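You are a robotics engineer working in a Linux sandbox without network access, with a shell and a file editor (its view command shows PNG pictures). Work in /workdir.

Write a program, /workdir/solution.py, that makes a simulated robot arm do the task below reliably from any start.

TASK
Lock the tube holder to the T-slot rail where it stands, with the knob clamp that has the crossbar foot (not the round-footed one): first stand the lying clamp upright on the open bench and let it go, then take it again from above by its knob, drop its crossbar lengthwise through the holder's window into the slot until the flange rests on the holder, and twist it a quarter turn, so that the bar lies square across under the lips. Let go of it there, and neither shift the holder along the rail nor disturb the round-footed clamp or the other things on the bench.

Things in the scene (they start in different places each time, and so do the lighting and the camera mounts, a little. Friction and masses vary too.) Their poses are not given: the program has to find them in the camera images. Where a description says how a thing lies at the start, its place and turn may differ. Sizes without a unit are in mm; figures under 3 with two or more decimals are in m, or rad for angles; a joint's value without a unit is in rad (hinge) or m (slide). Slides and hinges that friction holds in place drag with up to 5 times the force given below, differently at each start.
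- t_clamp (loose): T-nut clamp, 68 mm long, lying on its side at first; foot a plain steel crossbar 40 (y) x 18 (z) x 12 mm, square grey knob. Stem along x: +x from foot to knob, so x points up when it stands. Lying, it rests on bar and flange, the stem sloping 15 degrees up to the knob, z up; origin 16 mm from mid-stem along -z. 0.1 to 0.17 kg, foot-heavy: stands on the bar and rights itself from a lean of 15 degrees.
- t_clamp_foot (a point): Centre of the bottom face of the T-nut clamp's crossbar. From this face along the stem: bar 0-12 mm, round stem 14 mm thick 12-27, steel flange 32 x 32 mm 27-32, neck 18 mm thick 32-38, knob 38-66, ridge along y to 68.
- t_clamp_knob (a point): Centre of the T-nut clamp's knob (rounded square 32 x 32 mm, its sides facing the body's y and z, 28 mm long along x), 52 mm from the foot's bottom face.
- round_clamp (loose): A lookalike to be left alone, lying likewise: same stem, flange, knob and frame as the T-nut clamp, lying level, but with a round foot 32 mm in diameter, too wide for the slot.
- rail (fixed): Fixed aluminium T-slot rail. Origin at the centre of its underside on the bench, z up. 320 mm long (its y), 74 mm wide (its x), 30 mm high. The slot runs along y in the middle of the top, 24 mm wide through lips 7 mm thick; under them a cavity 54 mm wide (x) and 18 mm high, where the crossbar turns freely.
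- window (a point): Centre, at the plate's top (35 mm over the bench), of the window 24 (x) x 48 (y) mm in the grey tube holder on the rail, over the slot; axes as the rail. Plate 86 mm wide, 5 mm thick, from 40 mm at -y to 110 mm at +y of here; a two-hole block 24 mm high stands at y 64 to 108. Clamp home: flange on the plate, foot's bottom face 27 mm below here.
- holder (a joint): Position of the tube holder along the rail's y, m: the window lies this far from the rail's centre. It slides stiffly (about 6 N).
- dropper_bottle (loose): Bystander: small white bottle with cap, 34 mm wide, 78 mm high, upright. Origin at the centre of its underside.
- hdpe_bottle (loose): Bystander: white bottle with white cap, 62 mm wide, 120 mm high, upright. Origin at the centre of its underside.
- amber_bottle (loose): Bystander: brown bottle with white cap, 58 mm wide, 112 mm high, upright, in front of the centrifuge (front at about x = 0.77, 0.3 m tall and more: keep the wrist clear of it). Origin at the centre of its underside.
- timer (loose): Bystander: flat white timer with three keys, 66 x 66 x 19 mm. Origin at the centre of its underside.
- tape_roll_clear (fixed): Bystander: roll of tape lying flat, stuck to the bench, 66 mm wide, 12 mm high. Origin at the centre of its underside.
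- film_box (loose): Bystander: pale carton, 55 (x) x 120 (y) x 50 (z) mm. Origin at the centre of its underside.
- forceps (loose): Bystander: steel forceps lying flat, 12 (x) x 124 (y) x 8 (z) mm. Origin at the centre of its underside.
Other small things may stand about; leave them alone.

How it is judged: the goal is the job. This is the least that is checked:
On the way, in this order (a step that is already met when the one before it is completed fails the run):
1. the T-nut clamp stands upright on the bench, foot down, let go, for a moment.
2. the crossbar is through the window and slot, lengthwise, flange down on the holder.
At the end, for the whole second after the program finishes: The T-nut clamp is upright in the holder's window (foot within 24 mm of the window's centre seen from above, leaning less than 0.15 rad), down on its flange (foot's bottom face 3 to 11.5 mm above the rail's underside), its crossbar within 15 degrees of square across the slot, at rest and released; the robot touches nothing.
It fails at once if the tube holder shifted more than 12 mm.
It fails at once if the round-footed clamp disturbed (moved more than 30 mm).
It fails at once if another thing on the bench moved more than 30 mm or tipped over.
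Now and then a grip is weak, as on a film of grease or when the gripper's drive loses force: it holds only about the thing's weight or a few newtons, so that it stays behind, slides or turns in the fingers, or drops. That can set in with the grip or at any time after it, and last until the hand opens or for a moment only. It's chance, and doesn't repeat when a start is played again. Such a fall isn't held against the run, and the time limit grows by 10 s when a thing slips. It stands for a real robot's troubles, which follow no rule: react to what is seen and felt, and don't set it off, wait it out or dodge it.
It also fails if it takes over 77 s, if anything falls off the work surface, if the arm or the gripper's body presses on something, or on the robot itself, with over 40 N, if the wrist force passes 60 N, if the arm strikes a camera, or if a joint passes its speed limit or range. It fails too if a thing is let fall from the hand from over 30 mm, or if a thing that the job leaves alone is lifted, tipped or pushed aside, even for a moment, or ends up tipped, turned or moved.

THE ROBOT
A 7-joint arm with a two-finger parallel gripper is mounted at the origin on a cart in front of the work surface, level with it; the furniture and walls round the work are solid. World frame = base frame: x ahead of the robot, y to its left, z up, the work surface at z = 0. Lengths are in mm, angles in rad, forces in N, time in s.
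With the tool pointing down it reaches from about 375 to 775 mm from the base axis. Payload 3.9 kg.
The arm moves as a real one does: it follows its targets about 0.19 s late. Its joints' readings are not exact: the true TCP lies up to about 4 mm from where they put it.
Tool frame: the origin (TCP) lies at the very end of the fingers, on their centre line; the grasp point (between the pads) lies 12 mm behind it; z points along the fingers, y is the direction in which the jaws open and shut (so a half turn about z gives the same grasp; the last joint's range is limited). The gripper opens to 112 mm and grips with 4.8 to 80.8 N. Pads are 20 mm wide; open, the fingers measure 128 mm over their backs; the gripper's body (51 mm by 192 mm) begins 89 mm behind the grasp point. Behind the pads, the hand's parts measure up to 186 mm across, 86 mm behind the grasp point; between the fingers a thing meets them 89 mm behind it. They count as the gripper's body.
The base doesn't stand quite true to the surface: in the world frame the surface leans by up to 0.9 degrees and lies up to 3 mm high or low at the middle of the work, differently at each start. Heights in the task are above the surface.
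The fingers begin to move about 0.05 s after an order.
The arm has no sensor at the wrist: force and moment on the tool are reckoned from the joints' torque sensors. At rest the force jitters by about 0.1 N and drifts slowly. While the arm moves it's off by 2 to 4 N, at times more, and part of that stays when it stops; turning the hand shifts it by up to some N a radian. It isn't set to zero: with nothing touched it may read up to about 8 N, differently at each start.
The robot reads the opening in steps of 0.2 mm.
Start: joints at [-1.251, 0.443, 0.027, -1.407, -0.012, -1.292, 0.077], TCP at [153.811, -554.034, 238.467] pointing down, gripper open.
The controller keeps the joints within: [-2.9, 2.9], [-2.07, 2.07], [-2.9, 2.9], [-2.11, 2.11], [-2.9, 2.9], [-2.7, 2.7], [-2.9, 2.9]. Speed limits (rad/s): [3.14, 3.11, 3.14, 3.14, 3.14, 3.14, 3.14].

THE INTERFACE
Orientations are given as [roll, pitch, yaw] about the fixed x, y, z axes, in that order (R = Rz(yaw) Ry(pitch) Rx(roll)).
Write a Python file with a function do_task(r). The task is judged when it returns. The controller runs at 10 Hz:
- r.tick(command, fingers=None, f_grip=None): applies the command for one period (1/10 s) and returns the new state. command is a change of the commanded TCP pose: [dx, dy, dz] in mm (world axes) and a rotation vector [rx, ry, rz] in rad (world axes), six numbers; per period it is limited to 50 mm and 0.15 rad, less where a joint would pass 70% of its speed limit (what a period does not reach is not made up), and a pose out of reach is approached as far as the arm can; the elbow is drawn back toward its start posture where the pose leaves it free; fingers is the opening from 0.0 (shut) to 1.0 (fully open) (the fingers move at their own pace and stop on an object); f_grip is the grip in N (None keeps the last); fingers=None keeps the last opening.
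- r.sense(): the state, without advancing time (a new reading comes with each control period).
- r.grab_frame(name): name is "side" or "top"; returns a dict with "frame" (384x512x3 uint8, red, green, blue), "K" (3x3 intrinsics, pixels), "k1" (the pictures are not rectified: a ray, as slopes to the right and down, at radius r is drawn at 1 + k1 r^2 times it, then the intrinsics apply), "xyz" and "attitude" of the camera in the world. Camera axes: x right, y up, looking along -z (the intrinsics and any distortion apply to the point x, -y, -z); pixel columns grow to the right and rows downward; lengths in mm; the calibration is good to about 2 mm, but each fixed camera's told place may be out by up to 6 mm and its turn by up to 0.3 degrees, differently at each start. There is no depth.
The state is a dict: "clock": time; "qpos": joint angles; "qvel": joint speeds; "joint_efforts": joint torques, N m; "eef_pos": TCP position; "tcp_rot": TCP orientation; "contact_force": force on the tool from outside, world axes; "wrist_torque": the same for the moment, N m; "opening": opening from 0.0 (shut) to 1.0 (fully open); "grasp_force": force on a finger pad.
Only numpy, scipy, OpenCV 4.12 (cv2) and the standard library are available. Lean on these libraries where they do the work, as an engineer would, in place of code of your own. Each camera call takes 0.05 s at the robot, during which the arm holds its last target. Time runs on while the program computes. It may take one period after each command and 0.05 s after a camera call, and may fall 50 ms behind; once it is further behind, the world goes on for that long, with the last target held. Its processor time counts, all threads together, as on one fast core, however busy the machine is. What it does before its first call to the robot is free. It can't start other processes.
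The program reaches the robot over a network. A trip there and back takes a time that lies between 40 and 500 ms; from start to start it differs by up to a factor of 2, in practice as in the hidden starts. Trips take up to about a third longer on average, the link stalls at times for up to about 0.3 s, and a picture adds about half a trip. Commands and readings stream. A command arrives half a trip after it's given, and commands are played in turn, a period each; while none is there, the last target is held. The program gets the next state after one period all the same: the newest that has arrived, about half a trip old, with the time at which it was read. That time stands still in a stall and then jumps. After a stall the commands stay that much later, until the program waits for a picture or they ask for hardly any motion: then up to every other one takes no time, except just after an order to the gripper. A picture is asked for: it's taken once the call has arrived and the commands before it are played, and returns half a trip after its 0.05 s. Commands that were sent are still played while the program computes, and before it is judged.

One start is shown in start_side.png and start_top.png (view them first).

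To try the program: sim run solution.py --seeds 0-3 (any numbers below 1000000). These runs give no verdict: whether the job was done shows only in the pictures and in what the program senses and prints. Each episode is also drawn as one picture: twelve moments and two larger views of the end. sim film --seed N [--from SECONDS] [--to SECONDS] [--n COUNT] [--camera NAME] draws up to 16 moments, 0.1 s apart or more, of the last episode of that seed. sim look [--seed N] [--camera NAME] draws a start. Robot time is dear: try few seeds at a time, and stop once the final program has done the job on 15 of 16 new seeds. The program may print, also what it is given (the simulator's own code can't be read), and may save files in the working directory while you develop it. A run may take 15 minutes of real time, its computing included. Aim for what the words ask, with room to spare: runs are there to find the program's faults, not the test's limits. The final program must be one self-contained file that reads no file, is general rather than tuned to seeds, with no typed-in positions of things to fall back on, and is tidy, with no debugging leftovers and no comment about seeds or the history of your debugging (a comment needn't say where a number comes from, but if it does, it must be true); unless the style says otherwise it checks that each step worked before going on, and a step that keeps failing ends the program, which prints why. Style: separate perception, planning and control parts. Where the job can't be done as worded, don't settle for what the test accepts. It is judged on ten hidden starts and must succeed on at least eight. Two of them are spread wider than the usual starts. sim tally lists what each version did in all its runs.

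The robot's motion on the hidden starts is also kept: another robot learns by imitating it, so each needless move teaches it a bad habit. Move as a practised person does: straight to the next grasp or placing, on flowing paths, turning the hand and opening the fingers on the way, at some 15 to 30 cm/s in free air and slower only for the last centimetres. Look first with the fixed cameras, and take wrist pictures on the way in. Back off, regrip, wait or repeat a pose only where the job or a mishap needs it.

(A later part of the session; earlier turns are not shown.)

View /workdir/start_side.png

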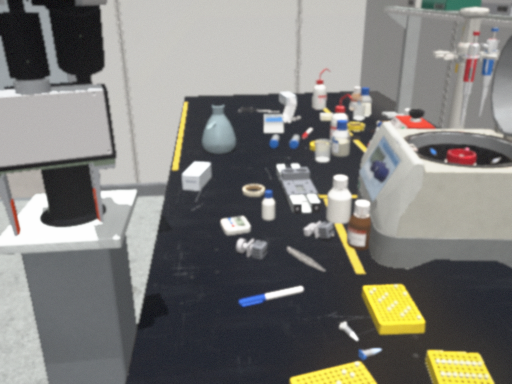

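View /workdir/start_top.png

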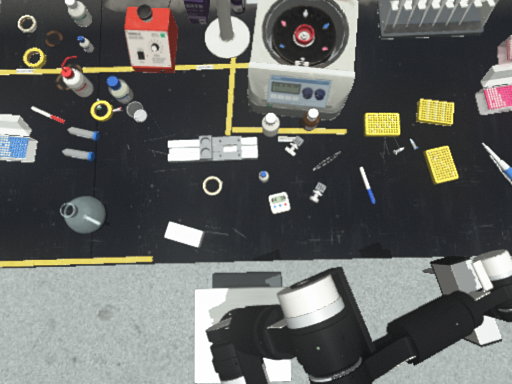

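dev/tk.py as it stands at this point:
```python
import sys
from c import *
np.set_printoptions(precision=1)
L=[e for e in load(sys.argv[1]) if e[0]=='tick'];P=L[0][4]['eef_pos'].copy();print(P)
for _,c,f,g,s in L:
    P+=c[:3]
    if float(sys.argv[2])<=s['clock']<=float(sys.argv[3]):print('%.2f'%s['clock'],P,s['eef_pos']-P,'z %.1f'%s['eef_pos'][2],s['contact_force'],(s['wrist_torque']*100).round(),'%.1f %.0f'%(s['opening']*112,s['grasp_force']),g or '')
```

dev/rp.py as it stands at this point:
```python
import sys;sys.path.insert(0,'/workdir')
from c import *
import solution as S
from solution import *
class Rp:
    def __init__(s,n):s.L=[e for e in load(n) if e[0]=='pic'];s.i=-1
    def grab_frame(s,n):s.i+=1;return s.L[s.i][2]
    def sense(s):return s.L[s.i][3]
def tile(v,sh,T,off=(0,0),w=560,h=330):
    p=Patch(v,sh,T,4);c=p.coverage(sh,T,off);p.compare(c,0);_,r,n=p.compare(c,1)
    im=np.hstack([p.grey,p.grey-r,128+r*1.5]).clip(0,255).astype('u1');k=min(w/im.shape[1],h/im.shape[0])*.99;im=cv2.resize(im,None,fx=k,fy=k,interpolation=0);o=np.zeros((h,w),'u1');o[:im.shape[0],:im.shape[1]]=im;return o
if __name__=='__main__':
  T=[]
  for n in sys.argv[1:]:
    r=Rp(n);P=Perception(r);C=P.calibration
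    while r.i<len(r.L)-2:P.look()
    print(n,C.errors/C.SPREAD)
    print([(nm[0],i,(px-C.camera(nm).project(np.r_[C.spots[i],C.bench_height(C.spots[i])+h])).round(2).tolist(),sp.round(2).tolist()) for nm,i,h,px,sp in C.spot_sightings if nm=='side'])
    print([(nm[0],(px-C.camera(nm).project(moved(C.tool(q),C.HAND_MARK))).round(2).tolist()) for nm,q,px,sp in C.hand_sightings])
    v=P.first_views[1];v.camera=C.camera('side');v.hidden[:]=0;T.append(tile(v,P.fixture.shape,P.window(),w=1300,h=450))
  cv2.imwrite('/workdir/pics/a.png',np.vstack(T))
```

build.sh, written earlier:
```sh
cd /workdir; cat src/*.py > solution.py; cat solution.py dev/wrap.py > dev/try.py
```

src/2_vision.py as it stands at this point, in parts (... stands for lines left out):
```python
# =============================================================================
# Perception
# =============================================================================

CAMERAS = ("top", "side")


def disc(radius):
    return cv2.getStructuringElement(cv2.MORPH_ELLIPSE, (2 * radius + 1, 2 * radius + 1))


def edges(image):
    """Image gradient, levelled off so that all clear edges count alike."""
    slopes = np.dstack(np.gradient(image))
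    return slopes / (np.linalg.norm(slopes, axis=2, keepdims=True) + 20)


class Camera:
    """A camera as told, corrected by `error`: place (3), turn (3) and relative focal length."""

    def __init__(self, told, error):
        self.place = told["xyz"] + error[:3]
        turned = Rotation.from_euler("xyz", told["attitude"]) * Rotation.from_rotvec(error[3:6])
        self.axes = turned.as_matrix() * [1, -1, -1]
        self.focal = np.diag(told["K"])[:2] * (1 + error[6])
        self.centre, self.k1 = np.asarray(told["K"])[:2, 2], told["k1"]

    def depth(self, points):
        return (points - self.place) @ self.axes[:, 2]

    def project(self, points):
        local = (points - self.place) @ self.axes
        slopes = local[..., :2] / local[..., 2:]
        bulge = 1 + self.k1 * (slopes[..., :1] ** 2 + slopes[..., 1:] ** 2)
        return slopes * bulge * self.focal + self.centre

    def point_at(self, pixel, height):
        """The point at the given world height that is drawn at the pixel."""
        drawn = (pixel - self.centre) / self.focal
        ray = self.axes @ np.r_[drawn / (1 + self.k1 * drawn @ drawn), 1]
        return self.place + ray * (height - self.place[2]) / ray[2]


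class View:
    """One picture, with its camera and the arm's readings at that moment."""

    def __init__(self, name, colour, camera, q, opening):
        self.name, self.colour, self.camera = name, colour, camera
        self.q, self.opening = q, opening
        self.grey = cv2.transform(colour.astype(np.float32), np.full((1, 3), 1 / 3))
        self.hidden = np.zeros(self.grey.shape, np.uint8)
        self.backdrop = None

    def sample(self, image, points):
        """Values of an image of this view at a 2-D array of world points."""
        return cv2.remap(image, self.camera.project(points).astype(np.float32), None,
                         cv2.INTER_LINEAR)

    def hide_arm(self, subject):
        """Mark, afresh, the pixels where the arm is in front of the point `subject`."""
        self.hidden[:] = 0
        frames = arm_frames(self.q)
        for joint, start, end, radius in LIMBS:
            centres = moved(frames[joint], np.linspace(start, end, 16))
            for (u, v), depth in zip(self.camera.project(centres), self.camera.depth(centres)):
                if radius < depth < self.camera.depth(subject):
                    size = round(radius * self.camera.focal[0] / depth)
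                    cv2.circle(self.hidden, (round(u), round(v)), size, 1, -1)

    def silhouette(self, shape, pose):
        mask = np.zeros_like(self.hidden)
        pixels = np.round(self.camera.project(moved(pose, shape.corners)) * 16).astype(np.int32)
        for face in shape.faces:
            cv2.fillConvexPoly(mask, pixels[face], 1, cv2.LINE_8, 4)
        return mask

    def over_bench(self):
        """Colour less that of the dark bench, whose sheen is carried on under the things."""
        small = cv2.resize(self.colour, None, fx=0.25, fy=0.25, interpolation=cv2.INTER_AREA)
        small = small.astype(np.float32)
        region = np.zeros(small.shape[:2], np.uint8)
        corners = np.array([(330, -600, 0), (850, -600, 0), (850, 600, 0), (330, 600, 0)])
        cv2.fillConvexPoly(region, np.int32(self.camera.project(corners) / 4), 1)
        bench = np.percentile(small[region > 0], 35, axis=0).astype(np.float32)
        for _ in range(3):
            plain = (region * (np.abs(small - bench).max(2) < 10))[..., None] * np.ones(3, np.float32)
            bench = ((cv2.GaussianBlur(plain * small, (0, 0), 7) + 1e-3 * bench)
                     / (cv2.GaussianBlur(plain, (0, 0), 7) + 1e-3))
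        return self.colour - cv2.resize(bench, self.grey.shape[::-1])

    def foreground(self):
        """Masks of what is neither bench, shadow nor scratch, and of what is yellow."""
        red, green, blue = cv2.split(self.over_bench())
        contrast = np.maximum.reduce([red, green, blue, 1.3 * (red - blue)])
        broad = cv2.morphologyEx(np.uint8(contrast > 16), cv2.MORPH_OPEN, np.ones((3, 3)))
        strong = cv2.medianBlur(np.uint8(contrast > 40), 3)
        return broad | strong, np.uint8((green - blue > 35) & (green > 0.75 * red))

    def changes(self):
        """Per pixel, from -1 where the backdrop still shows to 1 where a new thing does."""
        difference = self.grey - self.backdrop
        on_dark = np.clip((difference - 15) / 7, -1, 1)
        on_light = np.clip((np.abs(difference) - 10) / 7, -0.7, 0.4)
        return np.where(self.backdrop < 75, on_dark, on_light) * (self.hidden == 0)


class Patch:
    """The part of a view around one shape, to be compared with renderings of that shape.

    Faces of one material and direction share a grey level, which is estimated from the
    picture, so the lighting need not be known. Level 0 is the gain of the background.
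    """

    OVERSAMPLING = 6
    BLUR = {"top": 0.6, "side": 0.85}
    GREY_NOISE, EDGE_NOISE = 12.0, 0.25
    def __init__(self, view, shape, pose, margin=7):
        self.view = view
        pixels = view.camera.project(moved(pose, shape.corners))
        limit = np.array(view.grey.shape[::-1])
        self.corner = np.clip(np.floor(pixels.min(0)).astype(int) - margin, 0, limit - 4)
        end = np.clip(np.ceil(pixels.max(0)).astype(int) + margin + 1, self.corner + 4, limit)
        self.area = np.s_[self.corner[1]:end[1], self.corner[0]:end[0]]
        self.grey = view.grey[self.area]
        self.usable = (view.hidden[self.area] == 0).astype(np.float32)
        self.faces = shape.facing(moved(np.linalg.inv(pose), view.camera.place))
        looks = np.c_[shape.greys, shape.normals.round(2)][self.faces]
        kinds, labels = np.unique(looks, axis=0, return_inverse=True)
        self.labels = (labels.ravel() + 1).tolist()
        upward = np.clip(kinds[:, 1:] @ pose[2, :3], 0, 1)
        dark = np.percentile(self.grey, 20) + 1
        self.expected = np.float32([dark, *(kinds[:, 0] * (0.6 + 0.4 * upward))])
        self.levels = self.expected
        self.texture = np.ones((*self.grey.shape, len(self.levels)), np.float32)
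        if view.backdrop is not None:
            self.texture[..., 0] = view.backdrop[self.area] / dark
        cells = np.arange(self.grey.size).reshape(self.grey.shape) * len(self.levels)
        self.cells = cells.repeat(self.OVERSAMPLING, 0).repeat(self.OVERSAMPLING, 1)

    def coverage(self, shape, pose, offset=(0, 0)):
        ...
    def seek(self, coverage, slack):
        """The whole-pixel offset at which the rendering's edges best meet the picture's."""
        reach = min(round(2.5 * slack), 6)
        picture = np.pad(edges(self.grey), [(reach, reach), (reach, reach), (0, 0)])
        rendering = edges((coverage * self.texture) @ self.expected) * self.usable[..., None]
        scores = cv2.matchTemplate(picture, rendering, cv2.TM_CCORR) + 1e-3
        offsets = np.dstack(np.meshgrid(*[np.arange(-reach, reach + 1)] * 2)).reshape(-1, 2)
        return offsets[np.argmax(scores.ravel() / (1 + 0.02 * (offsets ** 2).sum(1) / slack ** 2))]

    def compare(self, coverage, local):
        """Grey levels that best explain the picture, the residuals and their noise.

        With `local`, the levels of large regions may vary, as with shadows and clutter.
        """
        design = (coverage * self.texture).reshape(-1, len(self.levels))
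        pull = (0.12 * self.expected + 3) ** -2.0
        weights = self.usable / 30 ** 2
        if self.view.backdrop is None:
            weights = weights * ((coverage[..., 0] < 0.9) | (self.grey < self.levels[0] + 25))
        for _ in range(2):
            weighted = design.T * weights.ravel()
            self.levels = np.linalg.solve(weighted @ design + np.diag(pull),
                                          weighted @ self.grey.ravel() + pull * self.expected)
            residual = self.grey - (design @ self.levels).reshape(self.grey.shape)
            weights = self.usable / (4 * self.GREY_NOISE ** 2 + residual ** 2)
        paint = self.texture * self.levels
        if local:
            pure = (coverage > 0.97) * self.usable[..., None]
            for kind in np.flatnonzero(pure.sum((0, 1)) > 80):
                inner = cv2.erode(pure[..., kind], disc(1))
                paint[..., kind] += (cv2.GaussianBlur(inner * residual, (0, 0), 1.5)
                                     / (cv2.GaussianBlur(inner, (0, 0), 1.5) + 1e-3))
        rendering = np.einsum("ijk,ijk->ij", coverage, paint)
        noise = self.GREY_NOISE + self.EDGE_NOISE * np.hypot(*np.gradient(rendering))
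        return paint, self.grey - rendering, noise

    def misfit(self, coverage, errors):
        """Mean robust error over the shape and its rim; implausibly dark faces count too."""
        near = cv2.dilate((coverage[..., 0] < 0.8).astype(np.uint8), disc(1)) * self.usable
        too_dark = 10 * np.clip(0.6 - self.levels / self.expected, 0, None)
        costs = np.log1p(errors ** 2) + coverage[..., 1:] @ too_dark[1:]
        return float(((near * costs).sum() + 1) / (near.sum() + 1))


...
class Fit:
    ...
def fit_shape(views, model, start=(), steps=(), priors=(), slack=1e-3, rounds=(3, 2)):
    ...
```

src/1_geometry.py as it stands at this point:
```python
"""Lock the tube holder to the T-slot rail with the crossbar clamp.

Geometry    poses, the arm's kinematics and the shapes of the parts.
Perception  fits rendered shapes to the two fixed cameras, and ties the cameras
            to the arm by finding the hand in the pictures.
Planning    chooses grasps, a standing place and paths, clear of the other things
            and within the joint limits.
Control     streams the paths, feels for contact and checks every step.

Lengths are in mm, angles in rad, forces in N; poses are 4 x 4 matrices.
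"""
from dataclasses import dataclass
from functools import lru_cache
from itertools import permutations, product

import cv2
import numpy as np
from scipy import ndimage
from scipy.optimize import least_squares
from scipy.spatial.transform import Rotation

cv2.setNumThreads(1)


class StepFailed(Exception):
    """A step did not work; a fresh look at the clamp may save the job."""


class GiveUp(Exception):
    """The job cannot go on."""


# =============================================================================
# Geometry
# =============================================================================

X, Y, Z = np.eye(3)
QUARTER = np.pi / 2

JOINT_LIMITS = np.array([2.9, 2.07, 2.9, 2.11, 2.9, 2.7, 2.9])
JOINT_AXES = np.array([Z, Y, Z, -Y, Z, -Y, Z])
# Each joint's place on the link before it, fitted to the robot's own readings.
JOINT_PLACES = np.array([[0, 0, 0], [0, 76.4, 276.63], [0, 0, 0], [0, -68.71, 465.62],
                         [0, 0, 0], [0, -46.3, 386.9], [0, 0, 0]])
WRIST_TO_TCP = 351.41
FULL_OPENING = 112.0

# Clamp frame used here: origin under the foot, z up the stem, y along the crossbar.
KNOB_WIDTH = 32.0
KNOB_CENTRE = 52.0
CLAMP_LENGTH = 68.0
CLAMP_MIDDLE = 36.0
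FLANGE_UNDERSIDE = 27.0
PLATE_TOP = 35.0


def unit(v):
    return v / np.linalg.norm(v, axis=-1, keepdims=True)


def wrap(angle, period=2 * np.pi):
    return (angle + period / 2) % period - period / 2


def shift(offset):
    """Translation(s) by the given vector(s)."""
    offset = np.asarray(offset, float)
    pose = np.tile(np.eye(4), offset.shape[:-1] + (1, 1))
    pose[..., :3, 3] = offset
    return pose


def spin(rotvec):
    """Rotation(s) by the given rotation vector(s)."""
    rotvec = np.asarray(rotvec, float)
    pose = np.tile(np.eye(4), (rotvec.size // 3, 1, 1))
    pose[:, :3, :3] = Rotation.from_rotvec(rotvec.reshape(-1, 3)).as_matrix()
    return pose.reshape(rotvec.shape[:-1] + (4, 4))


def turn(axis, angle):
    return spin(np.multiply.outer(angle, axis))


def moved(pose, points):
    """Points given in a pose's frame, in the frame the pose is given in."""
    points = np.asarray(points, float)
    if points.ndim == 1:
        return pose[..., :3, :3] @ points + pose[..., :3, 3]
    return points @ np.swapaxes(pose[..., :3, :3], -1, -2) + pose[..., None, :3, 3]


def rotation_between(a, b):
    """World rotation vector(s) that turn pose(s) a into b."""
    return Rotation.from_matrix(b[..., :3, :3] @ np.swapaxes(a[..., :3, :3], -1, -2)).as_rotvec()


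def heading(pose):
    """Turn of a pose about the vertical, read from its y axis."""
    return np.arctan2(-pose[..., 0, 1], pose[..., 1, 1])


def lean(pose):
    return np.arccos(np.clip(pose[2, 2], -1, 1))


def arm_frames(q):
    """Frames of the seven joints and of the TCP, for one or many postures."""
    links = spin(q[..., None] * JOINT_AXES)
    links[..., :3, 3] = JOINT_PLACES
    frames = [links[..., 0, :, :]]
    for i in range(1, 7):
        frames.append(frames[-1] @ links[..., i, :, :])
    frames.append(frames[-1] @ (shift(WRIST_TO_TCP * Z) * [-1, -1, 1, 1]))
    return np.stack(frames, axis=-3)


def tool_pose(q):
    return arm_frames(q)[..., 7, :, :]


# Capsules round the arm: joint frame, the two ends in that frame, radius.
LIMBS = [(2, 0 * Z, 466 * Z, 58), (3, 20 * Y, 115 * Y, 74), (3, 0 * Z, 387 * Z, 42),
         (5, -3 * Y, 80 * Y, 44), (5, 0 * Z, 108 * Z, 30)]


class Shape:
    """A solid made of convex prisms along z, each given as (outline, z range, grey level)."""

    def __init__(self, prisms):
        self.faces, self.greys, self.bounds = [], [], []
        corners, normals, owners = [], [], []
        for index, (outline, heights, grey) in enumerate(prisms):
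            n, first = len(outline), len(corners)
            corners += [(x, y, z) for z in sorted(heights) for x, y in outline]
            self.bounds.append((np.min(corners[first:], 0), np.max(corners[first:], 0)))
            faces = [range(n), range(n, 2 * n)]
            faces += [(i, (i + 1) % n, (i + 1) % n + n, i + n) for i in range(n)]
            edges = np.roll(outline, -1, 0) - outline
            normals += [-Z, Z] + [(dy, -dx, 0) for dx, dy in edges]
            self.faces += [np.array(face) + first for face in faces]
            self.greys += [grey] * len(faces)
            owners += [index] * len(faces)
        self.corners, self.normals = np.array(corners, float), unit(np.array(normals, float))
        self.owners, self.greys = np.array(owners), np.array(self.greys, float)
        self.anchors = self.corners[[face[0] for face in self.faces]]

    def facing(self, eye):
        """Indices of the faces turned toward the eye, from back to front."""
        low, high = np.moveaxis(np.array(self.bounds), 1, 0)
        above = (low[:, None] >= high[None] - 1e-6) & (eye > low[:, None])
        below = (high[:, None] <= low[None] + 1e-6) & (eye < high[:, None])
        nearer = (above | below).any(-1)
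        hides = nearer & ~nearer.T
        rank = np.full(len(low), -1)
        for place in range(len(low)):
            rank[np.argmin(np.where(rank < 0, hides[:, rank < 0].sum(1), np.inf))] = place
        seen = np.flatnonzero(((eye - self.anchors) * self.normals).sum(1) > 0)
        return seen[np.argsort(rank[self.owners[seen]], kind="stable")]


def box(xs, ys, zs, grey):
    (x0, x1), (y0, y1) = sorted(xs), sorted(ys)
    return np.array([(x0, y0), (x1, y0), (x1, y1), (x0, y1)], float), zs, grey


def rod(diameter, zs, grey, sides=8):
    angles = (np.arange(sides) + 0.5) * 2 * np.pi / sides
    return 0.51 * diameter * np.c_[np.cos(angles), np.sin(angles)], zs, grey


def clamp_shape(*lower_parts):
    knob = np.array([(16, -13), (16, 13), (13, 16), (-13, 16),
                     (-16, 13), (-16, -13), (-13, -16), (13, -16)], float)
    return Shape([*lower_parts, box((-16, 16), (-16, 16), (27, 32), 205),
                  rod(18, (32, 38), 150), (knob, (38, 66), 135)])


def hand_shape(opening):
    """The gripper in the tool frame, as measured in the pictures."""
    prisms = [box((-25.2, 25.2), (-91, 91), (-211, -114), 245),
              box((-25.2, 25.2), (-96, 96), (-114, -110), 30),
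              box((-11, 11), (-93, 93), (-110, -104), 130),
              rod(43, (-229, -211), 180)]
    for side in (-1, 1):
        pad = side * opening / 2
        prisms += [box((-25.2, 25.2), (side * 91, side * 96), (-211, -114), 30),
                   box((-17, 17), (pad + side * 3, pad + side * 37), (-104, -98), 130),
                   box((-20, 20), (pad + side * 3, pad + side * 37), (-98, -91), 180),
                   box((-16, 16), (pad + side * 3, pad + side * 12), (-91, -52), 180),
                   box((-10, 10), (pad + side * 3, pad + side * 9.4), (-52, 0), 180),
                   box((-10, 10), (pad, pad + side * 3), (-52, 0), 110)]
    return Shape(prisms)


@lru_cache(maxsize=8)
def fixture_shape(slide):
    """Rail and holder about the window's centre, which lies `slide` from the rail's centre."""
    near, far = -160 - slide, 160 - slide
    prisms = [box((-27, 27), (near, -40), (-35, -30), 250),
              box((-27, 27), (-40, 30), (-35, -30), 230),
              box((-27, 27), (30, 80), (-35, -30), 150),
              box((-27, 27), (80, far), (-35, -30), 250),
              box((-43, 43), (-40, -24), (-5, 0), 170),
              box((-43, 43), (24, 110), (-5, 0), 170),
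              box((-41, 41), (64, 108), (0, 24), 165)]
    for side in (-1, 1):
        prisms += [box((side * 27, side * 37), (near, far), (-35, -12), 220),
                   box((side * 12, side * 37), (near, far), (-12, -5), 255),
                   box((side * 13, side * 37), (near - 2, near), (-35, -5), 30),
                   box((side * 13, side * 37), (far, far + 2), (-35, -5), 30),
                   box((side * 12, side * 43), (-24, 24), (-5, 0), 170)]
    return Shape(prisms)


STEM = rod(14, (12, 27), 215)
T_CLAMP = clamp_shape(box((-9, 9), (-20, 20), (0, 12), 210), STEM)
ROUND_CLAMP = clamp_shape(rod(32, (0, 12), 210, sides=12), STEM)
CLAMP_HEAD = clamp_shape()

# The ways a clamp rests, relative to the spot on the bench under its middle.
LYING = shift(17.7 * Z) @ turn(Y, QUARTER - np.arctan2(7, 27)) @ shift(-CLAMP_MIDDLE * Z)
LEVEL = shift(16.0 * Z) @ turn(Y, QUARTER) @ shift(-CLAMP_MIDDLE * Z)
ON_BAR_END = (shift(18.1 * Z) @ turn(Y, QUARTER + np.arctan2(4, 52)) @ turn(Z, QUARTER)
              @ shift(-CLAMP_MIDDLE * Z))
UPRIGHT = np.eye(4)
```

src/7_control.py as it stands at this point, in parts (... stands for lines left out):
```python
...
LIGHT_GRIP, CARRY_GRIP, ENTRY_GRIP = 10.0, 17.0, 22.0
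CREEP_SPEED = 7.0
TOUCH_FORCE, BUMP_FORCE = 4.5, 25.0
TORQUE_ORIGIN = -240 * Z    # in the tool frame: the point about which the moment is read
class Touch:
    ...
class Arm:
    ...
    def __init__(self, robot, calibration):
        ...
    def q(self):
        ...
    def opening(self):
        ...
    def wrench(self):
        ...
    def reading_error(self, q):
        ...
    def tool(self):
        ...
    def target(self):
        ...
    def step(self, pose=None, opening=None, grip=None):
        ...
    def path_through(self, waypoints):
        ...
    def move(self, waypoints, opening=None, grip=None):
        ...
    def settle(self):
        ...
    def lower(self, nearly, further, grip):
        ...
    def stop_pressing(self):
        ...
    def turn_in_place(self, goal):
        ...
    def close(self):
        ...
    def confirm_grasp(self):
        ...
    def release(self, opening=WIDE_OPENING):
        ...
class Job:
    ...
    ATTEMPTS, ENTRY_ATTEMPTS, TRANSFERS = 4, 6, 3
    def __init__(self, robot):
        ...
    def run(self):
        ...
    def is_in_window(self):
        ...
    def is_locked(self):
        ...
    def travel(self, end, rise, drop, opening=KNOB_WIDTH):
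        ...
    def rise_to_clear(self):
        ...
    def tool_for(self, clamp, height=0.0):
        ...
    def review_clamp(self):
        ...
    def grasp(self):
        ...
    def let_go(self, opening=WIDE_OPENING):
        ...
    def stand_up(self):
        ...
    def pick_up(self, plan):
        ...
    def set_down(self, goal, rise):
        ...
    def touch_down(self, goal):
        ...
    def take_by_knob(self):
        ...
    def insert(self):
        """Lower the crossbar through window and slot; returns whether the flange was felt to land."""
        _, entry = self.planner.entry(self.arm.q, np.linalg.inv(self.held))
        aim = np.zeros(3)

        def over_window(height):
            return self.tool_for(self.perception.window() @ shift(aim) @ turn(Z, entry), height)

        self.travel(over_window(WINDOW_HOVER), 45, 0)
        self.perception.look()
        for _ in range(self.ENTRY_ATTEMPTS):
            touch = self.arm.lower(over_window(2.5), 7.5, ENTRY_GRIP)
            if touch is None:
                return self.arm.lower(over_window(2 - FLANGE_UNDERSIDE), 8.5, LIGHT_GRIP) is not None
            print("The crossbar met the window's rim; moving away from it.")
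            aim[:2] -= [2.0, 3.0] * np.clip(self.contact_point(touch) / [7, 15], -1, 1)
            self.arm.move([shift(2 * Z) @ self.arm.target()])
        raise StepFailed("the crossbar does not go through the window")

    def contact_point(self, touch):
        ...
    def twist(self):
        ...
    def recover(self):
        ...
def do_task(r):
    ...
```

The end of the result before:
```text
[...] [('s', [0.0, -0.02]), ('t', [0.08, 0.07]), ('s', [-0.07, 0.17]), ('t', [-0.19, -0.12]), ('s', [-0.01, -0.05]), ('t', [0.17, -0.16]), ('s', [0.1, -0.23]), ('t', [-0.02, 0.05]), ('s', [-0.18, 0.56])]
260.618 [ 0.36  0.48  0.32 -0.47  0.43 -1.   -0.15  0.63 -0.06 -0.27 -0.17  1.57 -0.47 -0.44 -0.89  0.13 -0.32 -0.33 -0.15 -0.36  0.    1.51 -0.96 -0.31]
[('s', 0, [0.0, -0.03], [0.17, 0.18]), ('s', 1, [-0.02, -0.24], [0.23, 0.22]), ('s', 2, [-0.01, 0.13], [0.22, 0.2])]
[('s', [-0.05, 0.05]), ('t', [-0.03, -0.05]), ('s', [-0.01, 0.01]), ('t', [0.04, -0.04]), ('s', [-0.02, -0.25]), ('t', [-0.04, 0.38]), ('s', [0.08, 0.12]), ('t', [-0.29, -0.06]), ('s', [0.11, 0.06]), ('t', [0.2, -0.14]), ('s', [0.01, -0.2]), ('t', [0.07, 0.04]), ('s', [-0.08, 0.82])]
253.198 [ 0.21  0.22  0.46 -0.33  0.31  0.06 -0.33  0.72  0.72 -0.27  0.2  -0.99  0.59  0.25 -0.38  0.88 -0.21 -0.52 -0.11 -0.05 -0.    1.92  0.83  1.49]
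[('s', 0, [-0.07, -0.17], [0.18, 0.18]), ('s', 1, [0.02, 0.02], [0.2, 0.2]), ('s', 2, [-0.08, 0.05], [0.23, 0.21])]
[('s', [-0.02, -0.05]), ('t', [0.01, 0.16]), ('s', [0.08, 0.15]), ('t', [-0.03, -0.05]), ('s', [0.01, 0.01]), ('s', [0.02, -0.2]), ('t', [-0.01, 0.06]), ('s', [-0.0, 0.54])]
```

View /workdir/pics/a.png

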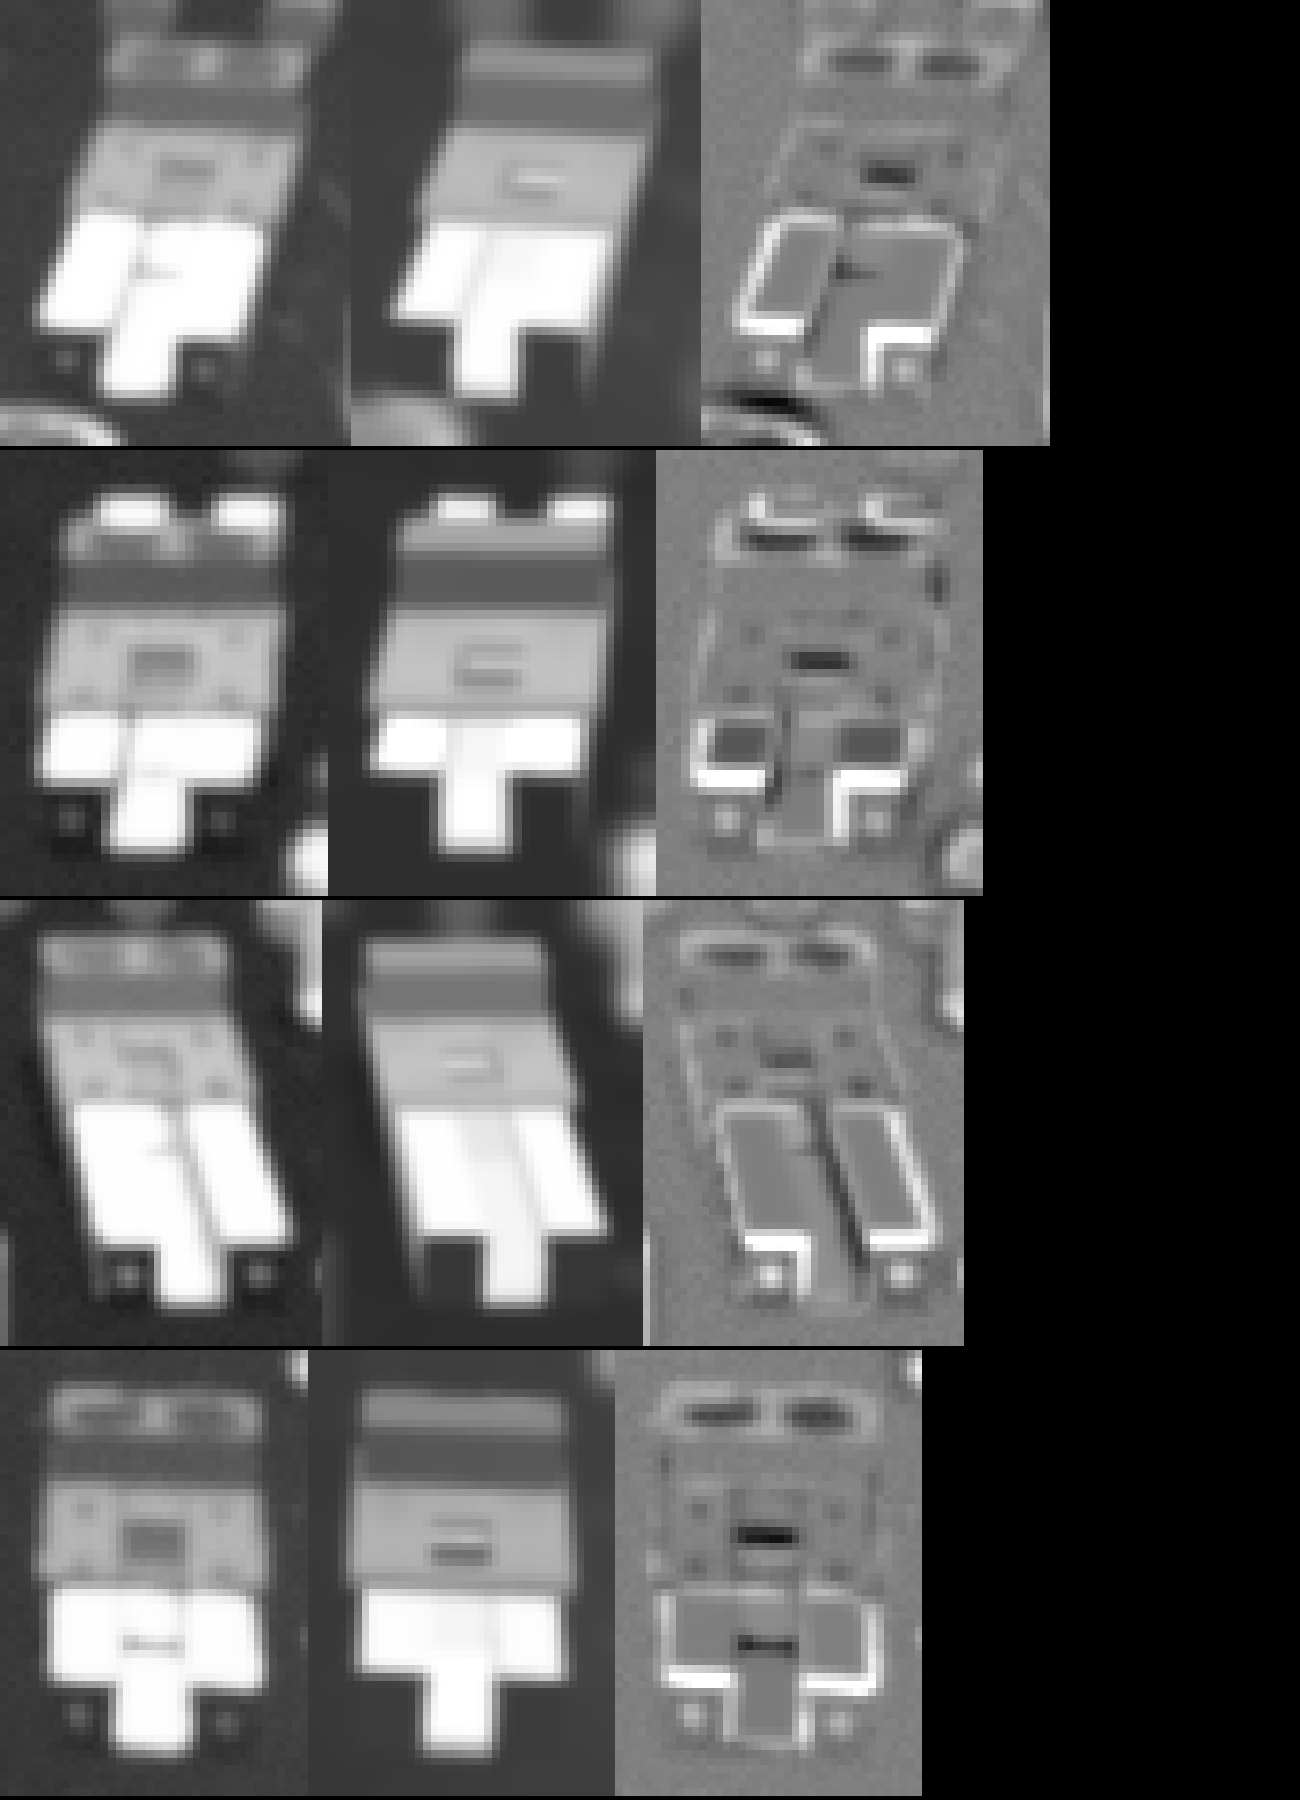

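```bash
cd /workdir; python3 dev/tk.py 253.198 13.7 15.3; cp src/2_vision.py dev/2_vision.bak; python3 - <<'E'
p='src/2_vision.py';s=open(p).read()
a=s.index("        design = (coverage * self.texture)");b=s.index("    def misfit")
s=s[:a]+'''        design = (coverage * self.texture).reshape(-1, len(self.levels))
        light, expected = to_light(self.grey), to_light(self.expected)
        pull = (to_light(1.12 * self.expected + 3) - expected) ** -2.0
        telling = self.usable * np.where(self.grey < self.WHITE, 1, 0.02)
        rendering = to_grey(design @ to_light(self.levels)).reshape(light.shape)
        weights = telling / 30 ** 2
        if self.view.backdrop is None:
            weights = weights * ((coverage[..., 0] < 0.9) | (self.grey < self.levels[0] + 25))
        for _ in range(2):
            weighted = design.T * (weights * grey_per_light((self.grey + rendering) / 2) ** 2).ravel()
            lights = np.linalg.solve(weighted @ design + np.diag(pull),
                                     weighted @ light.ravel() + pull * expected)
            lit = (design @ lights).reshape(light.shape)
            rendering = to_grey(lit)
            weights = telling / (4 * self.GREY_NOISE ** 2 + (self.grey - rendering) ** 2)
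        self.levels = to_grey(lights)
        paint = self.texture * lights
        if local:
            pure = (coverage > 0.97) * self.usable[..., None]
            excess = np.where(self.grey < self.WHITE, light - lit, np.maximum(light - lit, 0))
            for kind in np.flatnonzero(pure.sum((0, 1)) > 80):
                inner = cv2.erode(pure[..., kind], disc(1))
                paint[..., kind] += (cv2.GaussianBlur(inner * excess, (0, 0), 1.5)
                                     / (cv2.GaussianBlur(inner, (0, 0), 1.5) + 1e-3))
        rendering = np.minimum(to_grey(np.einsum("ijk,ijk->ij", coverage, paint)), 255)
        noise = self.GREY_NOISE + self.EDGE_NOISE * np.hypot(*np.gradient(rendering))
        effect = paint * (grey_per_light((self.grey + rendering) / 2) * (rendering < 255))[..., None]
        return effect, self.grey - rendering, noise

'''+s[b:]
s=s.replace('"""Grey levels that best explain the picture, the residuals and their noise.\n','"""Fit the grey levels; returns each kind\'s effect on a pixel, residuals and their noise.\n')
s=s.replace("= view.backdrop[self.area] / dark","= to_light(view.backdrop[self.area]) / to_light(dark)")
s=s.replace("edges((coverage * self.texture) @ self.expected) * self.usable[..., None]","to_grey((coverage * self.texture) @ to_light(self.expected))\n        template = edges(rendering) * self.usable[..., None]").replace("picture, rendering, cv2.TM","picture, template, cv2.TM")
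s=s.replace("    GREY_NOISE, EDGE","    WHITE = 248\n    GREY_NOISE, EDGE")
s=s.replace('''def edges(''','''def to_light(grey):
    """The lens blurs light, not grey values, so that bright faces look larger than they are."""
    return (grey / 255) ** GAMMA


def to_grey(light):
    return 255 * np.maximum(light, 1e-4) ** (1 / GAMMA)


def grey_per_light(grey):
    return 255 / GAMMA * (np.maximum(grey, 25) / 255) ** (1 - GAMMA)


def edges(''').replace('CAMERAS = ("top", "side")\n','CAMERAS = ("top", "side")\nGAMMA = 2.2\n')
open(p,'w').write(s)
p='src/1_geometry.py';s=open(p).read()
s=s.replace("(near - 2, near), (-35, -5)","(near - 1, near), (-35, -5.5)").replace("(far, far + 2), (-35, -5)","(far, far + 1), (-35, -5.5)").replace("(-12, -5), 255)","(-12, -5), 275)").replace("(30, 80), (-35, -30), 150","(30, 120), (-35, -30), 130").replace("(80, far)","(120, far)")
open(p,'w').write(s)
E
sh dev/build.sh
cat > dev/g.py <<'E'
from rp import *
of=S.fit_shape;L=[]
def ff(*a,**k):
    r=of(*a,**k);L.append((a[0],r));return r
S.fit_shape=ff
for g,bt,bs in[(1,.6,.85),(1.6,.55,.8),(2.2,.6,.85),(2.2,.5,.75),(2.2,.42,.65)]:
  S.GAMMA=g;Patch.BLUR=dict(top=bt,side=bs);M=[]
  for n in '275.533 238.391 260.618 253.198'.split():
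    L.clear();r=Rp(n);P=Perception(r);C=P.calibration;m=min((f.misfits for v,f in L if f.shape is T_CLAMP and len(v)==2),key=sum);L.clear()
    while r.i<len(r.L)-2:P.look()
    res=np.array([px-C.camera(nm).project(moved(C.tool(q),C.HAND_MARK)) for nm,q,px,sp in C.hand_sightings])
    M.append([*P.fixture.misfits,*m,*[np.mean([f.misfits[0] for v,f in L if v[0].name==c]) for c in CAMERAS],np.sqrt((res**2).mean()),res[-1,1]])
  print(g,bt,bs,np.array2string(np.mean(M,0),precision=3))
E
export OPENBLAS_NUM_THREADS=1; python3 dev/g.py
```

```text
[ 153.8 -553.7  237.8]
13.72 [ 541.8 -275.    45.1] [ 1.  -1.3  9.5] z 54.6 [-1.6 -1.  -1. ] [-12.  22.  -8.] 62.0 0 
13.82 [ 541.8 -275.    45.1] [ 0.  -2.   4.2] z 49.3 [ 0.3 -0.7  0.7] [ -9. -10.  -5.] 62.0 0 
13.92 [ 541.8 -275.    45.1] [-0.3 -1.9  2.1] z 47.2 [-0.2 -1.1  0.3] [-12.   2.  -6.] 62.0 0 
14.03 [ 541.8 -275.    45.1] [-0.9 -0.9  0.9] z 46.0 [ 0.8 -0.6 -0.3] [-10.  -6.  -4.] 62.0 0 
14.12 [ 541.8 -275.    45.1] [-1.6 -0.2  0.2] z 45.3 [ 0.5 -1.2 -0.8] [-15.   1.  -8.] 62.0 0 17.0
14.22 [ 541.8 -275.    45.1] [-2.3  0.4 -0.4] z 44.7 [-1.4 -2.  -0.4] [-24.  17. -16.] 62.0 0 
14.32 [ 541.8 -275.    45.1] [-1.7  0.2 -0.2] z 45.0 [-0.9 -2.5  0.4] [-30.   7. -17.] 61.1 0 
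14.43 [ 541.8 -275.    45.1] [-1.  -0.   0.2] z 45.3 [-0.7 -2.5 -0.3] [-29.  12. -17.] 51.4 0 
14.52 [ 541.8 -275.    45.1] [-0.7 -0.1  0.4] z 45.5 [-1.  -2.4 -0.4] [-28.  13. -17.] 40.3 0 
14.62 [ 541.8 -275.    45.1] [-0.2 -0.2  0.5] z 45.6 [-1.1 -2.8 -1.7] [-32.  24. -20.] 32.0 17 
14.72 [ 541.8 -275.    47.8] [-0.2 -0.3 -2.3] z 45.5 [-1.3 -2.8 -1.8] [-31.  25. -20.] 32.0 17 
14.82 [ 541.8 -275.    55. ] [-0.  -0.3 -9.4] z 45.6 [-1.1 -3.1 -2.1] [-35.  21. -21.] 32.0 17 
14.93 [ 541.8 -275.    64.9] [  0.   -0.3 -19.3] z 45.6 [-0.9 -3.  -2.6] [-34.  19. -21.] 32.0 17 
15.02 [ 542.2 -273.3   76.1] [  0.   -2.1 -30. ] z 46.1 [-1.1 -3.  -2.6] [-35.  23. -21.] 32.0 17 
15.12 [ 543.5 -268.5   86.9] [ -1.1  -6.9 -39.6] z 47.2 [-0.2 -2.4 -2.5] [-27.  11. -16.] 32.0 17 
15.22 [ 545.6 -260.8   95.7] [ -4.8 -13.7 -45.1] z 50.6 [-0.9 -2.3 -3.4] [-27.  21. -16.] 32.0 17 
1 0.6 0.85 [0.367 0.4   0.347 0.325 0.343 0.274 0.179 0.579]
1.6 0.55 0.8 [0.353 0.385 0.339 0.275 0.339 0.265 0.171 0.518]
2.2 0.6 0.85 [0.555 0.374 0.457 0.342 0.421 0.265 0.192 0.46 ]
2.2 0.5 0.75 [0.378 0.383 0.361 0.3   0.366 0.267 0.187 0.487]
2.2 0.42 0.65 [0.342 0.421 0.336 0.317 0.333 0.277 0.184 0.503]
```

```bash
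cd /workdir; cp dev/2_vision.bak src/2_vision.py; sed -i 's/(-12, -5), 275)/(-12, -5), 255)/' src/1_geometry.py; sed -i 's/over_window(2.5), 7.5/over_window(3), 8.4/' src/7_control.py; sh dev/build.sh; sim run dev/try.py --seeds 9,14,17
```

```text
seed 9: ran (28.92 s, 1.51 s of it while the program computed)
  peaks (forces smoothed over 0.04 s; joint_speed as a share of its limit): {'wrist_N': 20.12, 'joint_speed': 0.46}
  printed:
    /workdir/runs/249.543.pkl
      1.2-  1.3 transfer clamp [ 634.4 -122.     9.1] tilts [ 5.8 69.8] op 46 room 10 cost 16.5 goal [645.   85.    0.4] lean 0.0
      5.1-  5.4 look clamp [ 634.8 -122.1    9.1] win [546.4 238.2  35.2] [('t', [-0.01, 0.27]), ('s', [0.1, -0.09])]
      6.5-  6.8 look clamp [ 634.9 -121.9    8.9] win [546.6 238.7  34.8] [('t', [0.04, 0.14]), ('s', [0.03, -0.08])]
      6.4-  6.8 grasp knob before [10.5  1.1 -5.7] F 16.8
     10.9- 11.3 look clamp [ 633.8 -122.2    5.7] win [544.7 237.7  33.1] [('t', [-0.04, -0.09]), ('s', [-0.0, -0.05])]
     11.3- 11.3 held_clamp [ 0.5  0.   1.8 -0.   4.1  0. ]
     11.3- 13.1 lower (None, 'xy err [-0.1 -0. ]')
     13.4- 13.7 look clamp [ 633.8 -122.     6. ] win [544.8 237.9  33.4] [('t', [-0.04, -0.0]), ('s', [-0.03, 0.03])]
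     13.7- 13.7 standing_clamp [-0.9  2.2  0.1]
     18.0- 18.4 grasp knob before [ 0.1 -0.  -4.5] F 16.8
     20.4- 20.7 look clamp [ 634.8 -121.8    8.1] win [545.1 238.3  34.1] [('t', [0.08, -0.47]), ('s', [-0.02, -0.4])]
     20.7- 22.5 lower (None, 'xy err [-0.3 -0.1]')
     22.5- 24.0 lower ('after 1.9 F [-1.2 -0.4 21.8]', 'xy err [ 0.2 -0.4]')
     24.0- 27.3 twist bar 89.8
    The clamp is locked in the holder's window.
seed 14: ran (24.97 s, 1.48 s of it while the program computed)
  peaks (forces smoothed over 0.04 s; joint_speed as a share of its limit): {'wrist_N': 20.58, 'joint_speed': 0.39}
  printed:
    /workdir/runs/228.368.pkl
      1.4-  1.4 transfer clamp [ 574.1 -254.7    8.5] tilts [25.6 50. ] op 62 room 40 cost 6.1 goal [495.   70.   -0.6] lean 0.0
      4.5-  4.9 look clamp [ 574.3 -258.7   13.1] win [588.5 146.7  38.3] [('t', [-0.09, -0.04]), ('s', [-0.01, 0.15])]
      4.5-  4.9 grasp knob before [ 0.4 -4.2 -9.9] F 16.6
      7.9-  8.2 look clamp [ 573.7 -258.6   11.4] win [588.7 146.2  37.2] [('t', [-0.03, 0.01]), ('s', [-0.03, -0.08])]
      8.2-  8.2 held_clamp [-1.7 -0.   3.2  0.  -4.   0. ]
      8.2-  9.6 lower ('after 2.0 F [ 1.5 -0.9  7.4]', 'xy err [ 0.2 -0.8]')
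     13.6- 14.0 grasp knob before [ 0.8 -1.  -4.8] F 16.8
     16.3- 16.8 look clamp [ 573.9 -258.6   11.7] win [588.7 146.5  36.6] [('t', [-0.05, 0.06]), ('s', [0.08, -0.18])]
     16.8- 18.6 lower (None, 'xy err [ 0.  -0.3]')
     18.6- 20.0 lower ('after 1.1 F [-5.2 -0.4 15.5]', 'xy err [ 0.2 -0.4]')
     20.0- 23.3 twist bar 89.6
    The clamp is locked in the holder's window.
seed 17: ran (24.11 s, 1.34 s of it while the program computed)
  peaks (forces smoothed over 0.04 s; joint_speed as a share of its limit): {'wrist_N': 16.38, 'joint_speed': 0.39}
  printed:
    /workdir/runs/254.173.pkl
      1.2-  1.3 transfer clamp [ 406.7 -251.5    5.7] tilts [35.  40.5] op 62 room 36 cost 5.1 goal [ 510. -290.   -3.] lean 0.0
      4.3-  4.6 look clamp [ 408.8 -250.9    7.7] win [629.1 -16.2  38.1] [('t', [-0.02, 0.05]), ('s', [0.02, 0.09])]
      4.2-  4.6 grasp knob before [-0.2  0.7 -7.3] F 16.9
      7.7-  8.2 look clamp [ 409.1 -251.4    8.1] win [629.2 -16.5  38.3] [('t', [0.02, 0.07]), ('s', [-0.02, -0.0])]
      8.2-  8.2 held_clamp [ 0.1 -0.   0.6  0.   0.6 -0. ]
      8.2-  9.5 lower ('after 1.8 F [-4.8  1.5 16.8]', 'xy err [ 1.4 -0.9]')
     12.7- 13.2 grasp knob before [-0.2  0.5 -4.6] F 17.0
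     16.0- 16.4 look clamp [ 408.8 -250.6    7.2] win [629.2 -16.   37.7] [('t', [-0.09, 0.18]), ('s', [0.02, -0.06])]
     16.4- 18.1 lower (None, 'xy err [0.  0.4]')
     18.1- 19.6 lower ('after 1.6 F [-1.3  1.2  6.7]', 'xy err [ 0.7 -0.1]')
     19.6- 22.6 twist bar -89.6
    The clamp is locked in the holder's window.
seed 9 drawn, picture: /workdir/pics/film_28_9.png
seed 14 drawn, picture: /workdir/pics/film_28_14.png
seed 17 drawn, picture: /workdir/pics/film_28_17.png
3 run
```

```bash
cd /workdir; ls -tr data/c* | tail -5; python3 dev/tk.py 249.543 11.3 13.4; sim run dev/try.py --seeds 15,16
```

View /workdir/pics/film_28_9.png

```text
data/c228.368.pkl
data/c273.656.pkl
data/c238.644.pkl
data/c254.173.pkl
data/c237.872.pkl
[ 153.9 -554.   238.1]
11.37 [646.2  84.2  47.5] [ 0.2 -0.4  2. ] z 49.4 [-1.9  1.2 -1.3] [127.  60.  18.] 32.0 10 10.0
11.47 [645.8  85.   44. ] [ 0.4 -1.2  5.1] z 49.0 [-1.8  1.  -1.2] [126.  58.  16.] 32.0 10 
11.56 [645.5  85.9  40.3] [ 0.  -2.2  7.5] z 47.8 [-1.4  0.4 -1.6] [110.  55.  13.] 32.0 10 
11.66 [645.3  86.4  38.1] [-0.9 -2.8  7.9] z 46.0 [-1.9  0.1  0.4] [74. 44. 12.] 32.0 10 
11.77 [645.2  86.4  38. ] [-0.7 -1.9  5.1] z 43.1 [-3.1 -0.1 -0.6] [64. 59. 12.] 32.0 10 
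11.86 [645.2  86.4  37.3] [-0.4 -1.   3.8] z 41.1 [-2.9  0.1 -0.7] [65. 56. 11.] 32.0 10 10.0
11.97 [645.2  86.4  36.6] [-0.2 -0.5  3. ] z 39.6 [-2.2 -1.  -0.5] [59. 53.  2.] 32.0 10 
12.07 [645.2  86.4  35.9] [ 0.  -0.1  2.3] z 38.2 [-2.4 -1.  -0.8] [58. 55.  3.] 32.0 10 
12.12 [645.2  86.4  35.2] [0.2 0.1 2.3] z 37.5 [-2.6 -0.3 -0.1] [66. 53.  6.] 32.0 10 
12.26 [645.2  86.4  34.5] [0.8 0.6 1.2] z 35.7 [-1.  -0.  -0.4] [67. 48. -3.] 32.0 10 
12.36 [645.2  86.4  33.8] [0.8 0.6 1.4] z 35.2 [-0.7  0.7  0.4] [74. 38. 14.] 32.0 10 
12.47 [645.2  86.4  33.1] [0.7 0.5 2. ] z 35.1 [-0.7  0.7  0.8] [79. 34. 21.] 32.0 10 
12.56 [645.2  86.4  32.4] [0.4 0.4 2.2] z 34.6 [0.  0.1 0.6] [74. 32. 13.] 32.0 10 
12.67 [645.2  86.4  31.7] [0.2 0.2 2.1] z 33.9 [-0.5  0.3  1. ] [78. 32. 18.] 32.0 10 
12.77 [645.2  86.4  31. ] [0.1 0.1 2.2] z 33.3 [-0.6  0.2  1. ] [78. 33. 18.] 32.0 10 
12.87 [645.2  86.4  30.3] [-0.   0.   2.3] z 32.6 [-0.9 -0.2  0.9] [76. 35. 19.] 32.0 10 
12.96 [645.2  86.4  29.6] [-0.   0.   2.3] z 32.0 [-0.8 -0.3  1.7] [81. 32. 16.] 32.0 10 
13.07 [645.2  86.4  28.9] [-0.1 -0.   2.3] z 31.2 [-0.9 -0.2  1.1] [78. 33. 18.] 32.0 10 
13.17 [645.2  86.4  28.9] [-0.1 -0.   1.6] z 30.5 [-0.9 -0.8  0.9] [73. 35. 15.] 32.0 10 17.0
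13.27 [645.2  86.4  28.9] [-0.2 -0.   0.8] z 29.7 [-1.4 -1.4 -0.7] [80. 46.  5.] 34.6 0 
13.37 [645.2  86.4  28.9] [-0.3 -0.2  0.2] z 29.1 [-2.2 -1.3 -0.6] [82. 51. 11.] 45.5 0 
seed 15: ran (27.79 s, 1.43 s of it while the program computed)
  peaks (forces smoothed over 0.04 s; joint_speed as a share of its limit): {'wrist_N': 23.78, 'joint_speed': 0.42}
  printed:
    /workdir/runs/237.872.pkl
      1.3-  1.4 transfer clamp [ 651.3 -108.6    7.3] tilts [ 1.  76.5] op 46 room 10 cost 21.3 goal [465.  250.    2.9] lean 0.0
      5.2-  5.5 look clamp [ 653.3 -107.1    7.3] win [548.2 127.2  36.5] [('t', [0.02, 0.0]), ('s', [-0.02, -0.01])]
      6.6-  7.1 look clamp [ 653.4 -107.1    7.5] win [548.2 127.2  36.5] [('t', [-0.02, 0.05]), ('s', [-0.01, 0.04])]
      6.5-  7.1 grasp knob before [ 9.7 -0.5 -3.8] F 16.9
     11.4- 11.9 look clamp [ 651.8 -106.7    4.2] win [545.9 127.   34.5] [('t', [-0.04, 0.01]), ('s', [0.12, 0.0])]
     11.9- 11.9 held_clamp [-1.  -0.   0.9  0.  -0.6 -0. ]
     11.9- 13.7 lower ('after 4.3 F [-1.8  1.1  8.3]', 'xy err [ 0.4 -1. ]')
     17.2- 17.6 grasp knob before [-0.5 -0.  -5.1] F 17.0
     19.8- 20.1 look clamp [ 652.9 -106.6    6.7] win [546.7 127.7  35.9] [('t', [0.11, -0.12]), ('s', [0.27, -0.05])]
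     20.1- 21.9 lower (None, 'xy err [ 0.1 -0.4]')
     21.9- 23.2 lower ('after 0.9 F [-1.5 -0.1  9.5]', 'xy err [ 0.9 -0.4]')
     23.2- 26.2 twist bar 89.4
    The clamp is locked in the holder's window.
seed 16: ran (25.16 s, 1.11 s of it while the program computed)
  peaks (forces smoothed over 0.04 s; joint_speed as a share of its limit): {'wrist_N': 19.43, 'joint_speed': 0.46}
  printed:
    /workdir/runs/238.644.pkl
      1.0-  1.1 transfer clamp [ 557.8 -202.6   11.3] tilts [15.3 60.3] op 62 room 39 cost 6.1 goal [675.  -20.    1.7] lean 0.0
      4.6-  4.9 look clamp [ 557.6 -199.5   13.5] win [578.3 115.   38.8] [('t', [-0.01, -0.07]), ('s', [-0.01, 0.07])]
      4.5-  4.9 grasp knob before [-1.9 -1.  -6.6] F 17.0
      8.2-  8.7 look clamp [ 556.6 -199.3   11.4] win [577.8 115.2  37.3] [('t', [-0.01, 0.03]), ('s', [0.01, -0.06])]
      8.7-  8.7 held_clamp [-1.1  0.   1.2  0.  -1.3 -0. ]
      8.7- 10.2 lower ('after 2.5 F [-1.   2.3 10.1]', 'xy err [ 0.2 -0.5]')
     14.1- 14.6 grasp knob before [ 0.1 -0.1 -4.6] F 16.9
     17.0- 17.4 look clamp [ 557.2 -198.4   12.5] win [578.3 116.4  38.4] [('t', [0.14, -0.11]), ('s', [-0.16, 0.06])]
     17.4- 19.1 lower (None, 'xy err [-0.2 -0. ]')
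     19.1- 20.6 lower ('after 2.6 F [ 0.4  0.1 17.9]', 'xy err [-0.3 -0.3]')
     20.6- 23.6 twist bar 89.4
    The clamp is locked in the holder's window.
seed 15 drawn, picture: /workdir/pics/film_30_15.png
seed 16 drawn, picture: /workdir/pics/film_30_16.png
2 run
```

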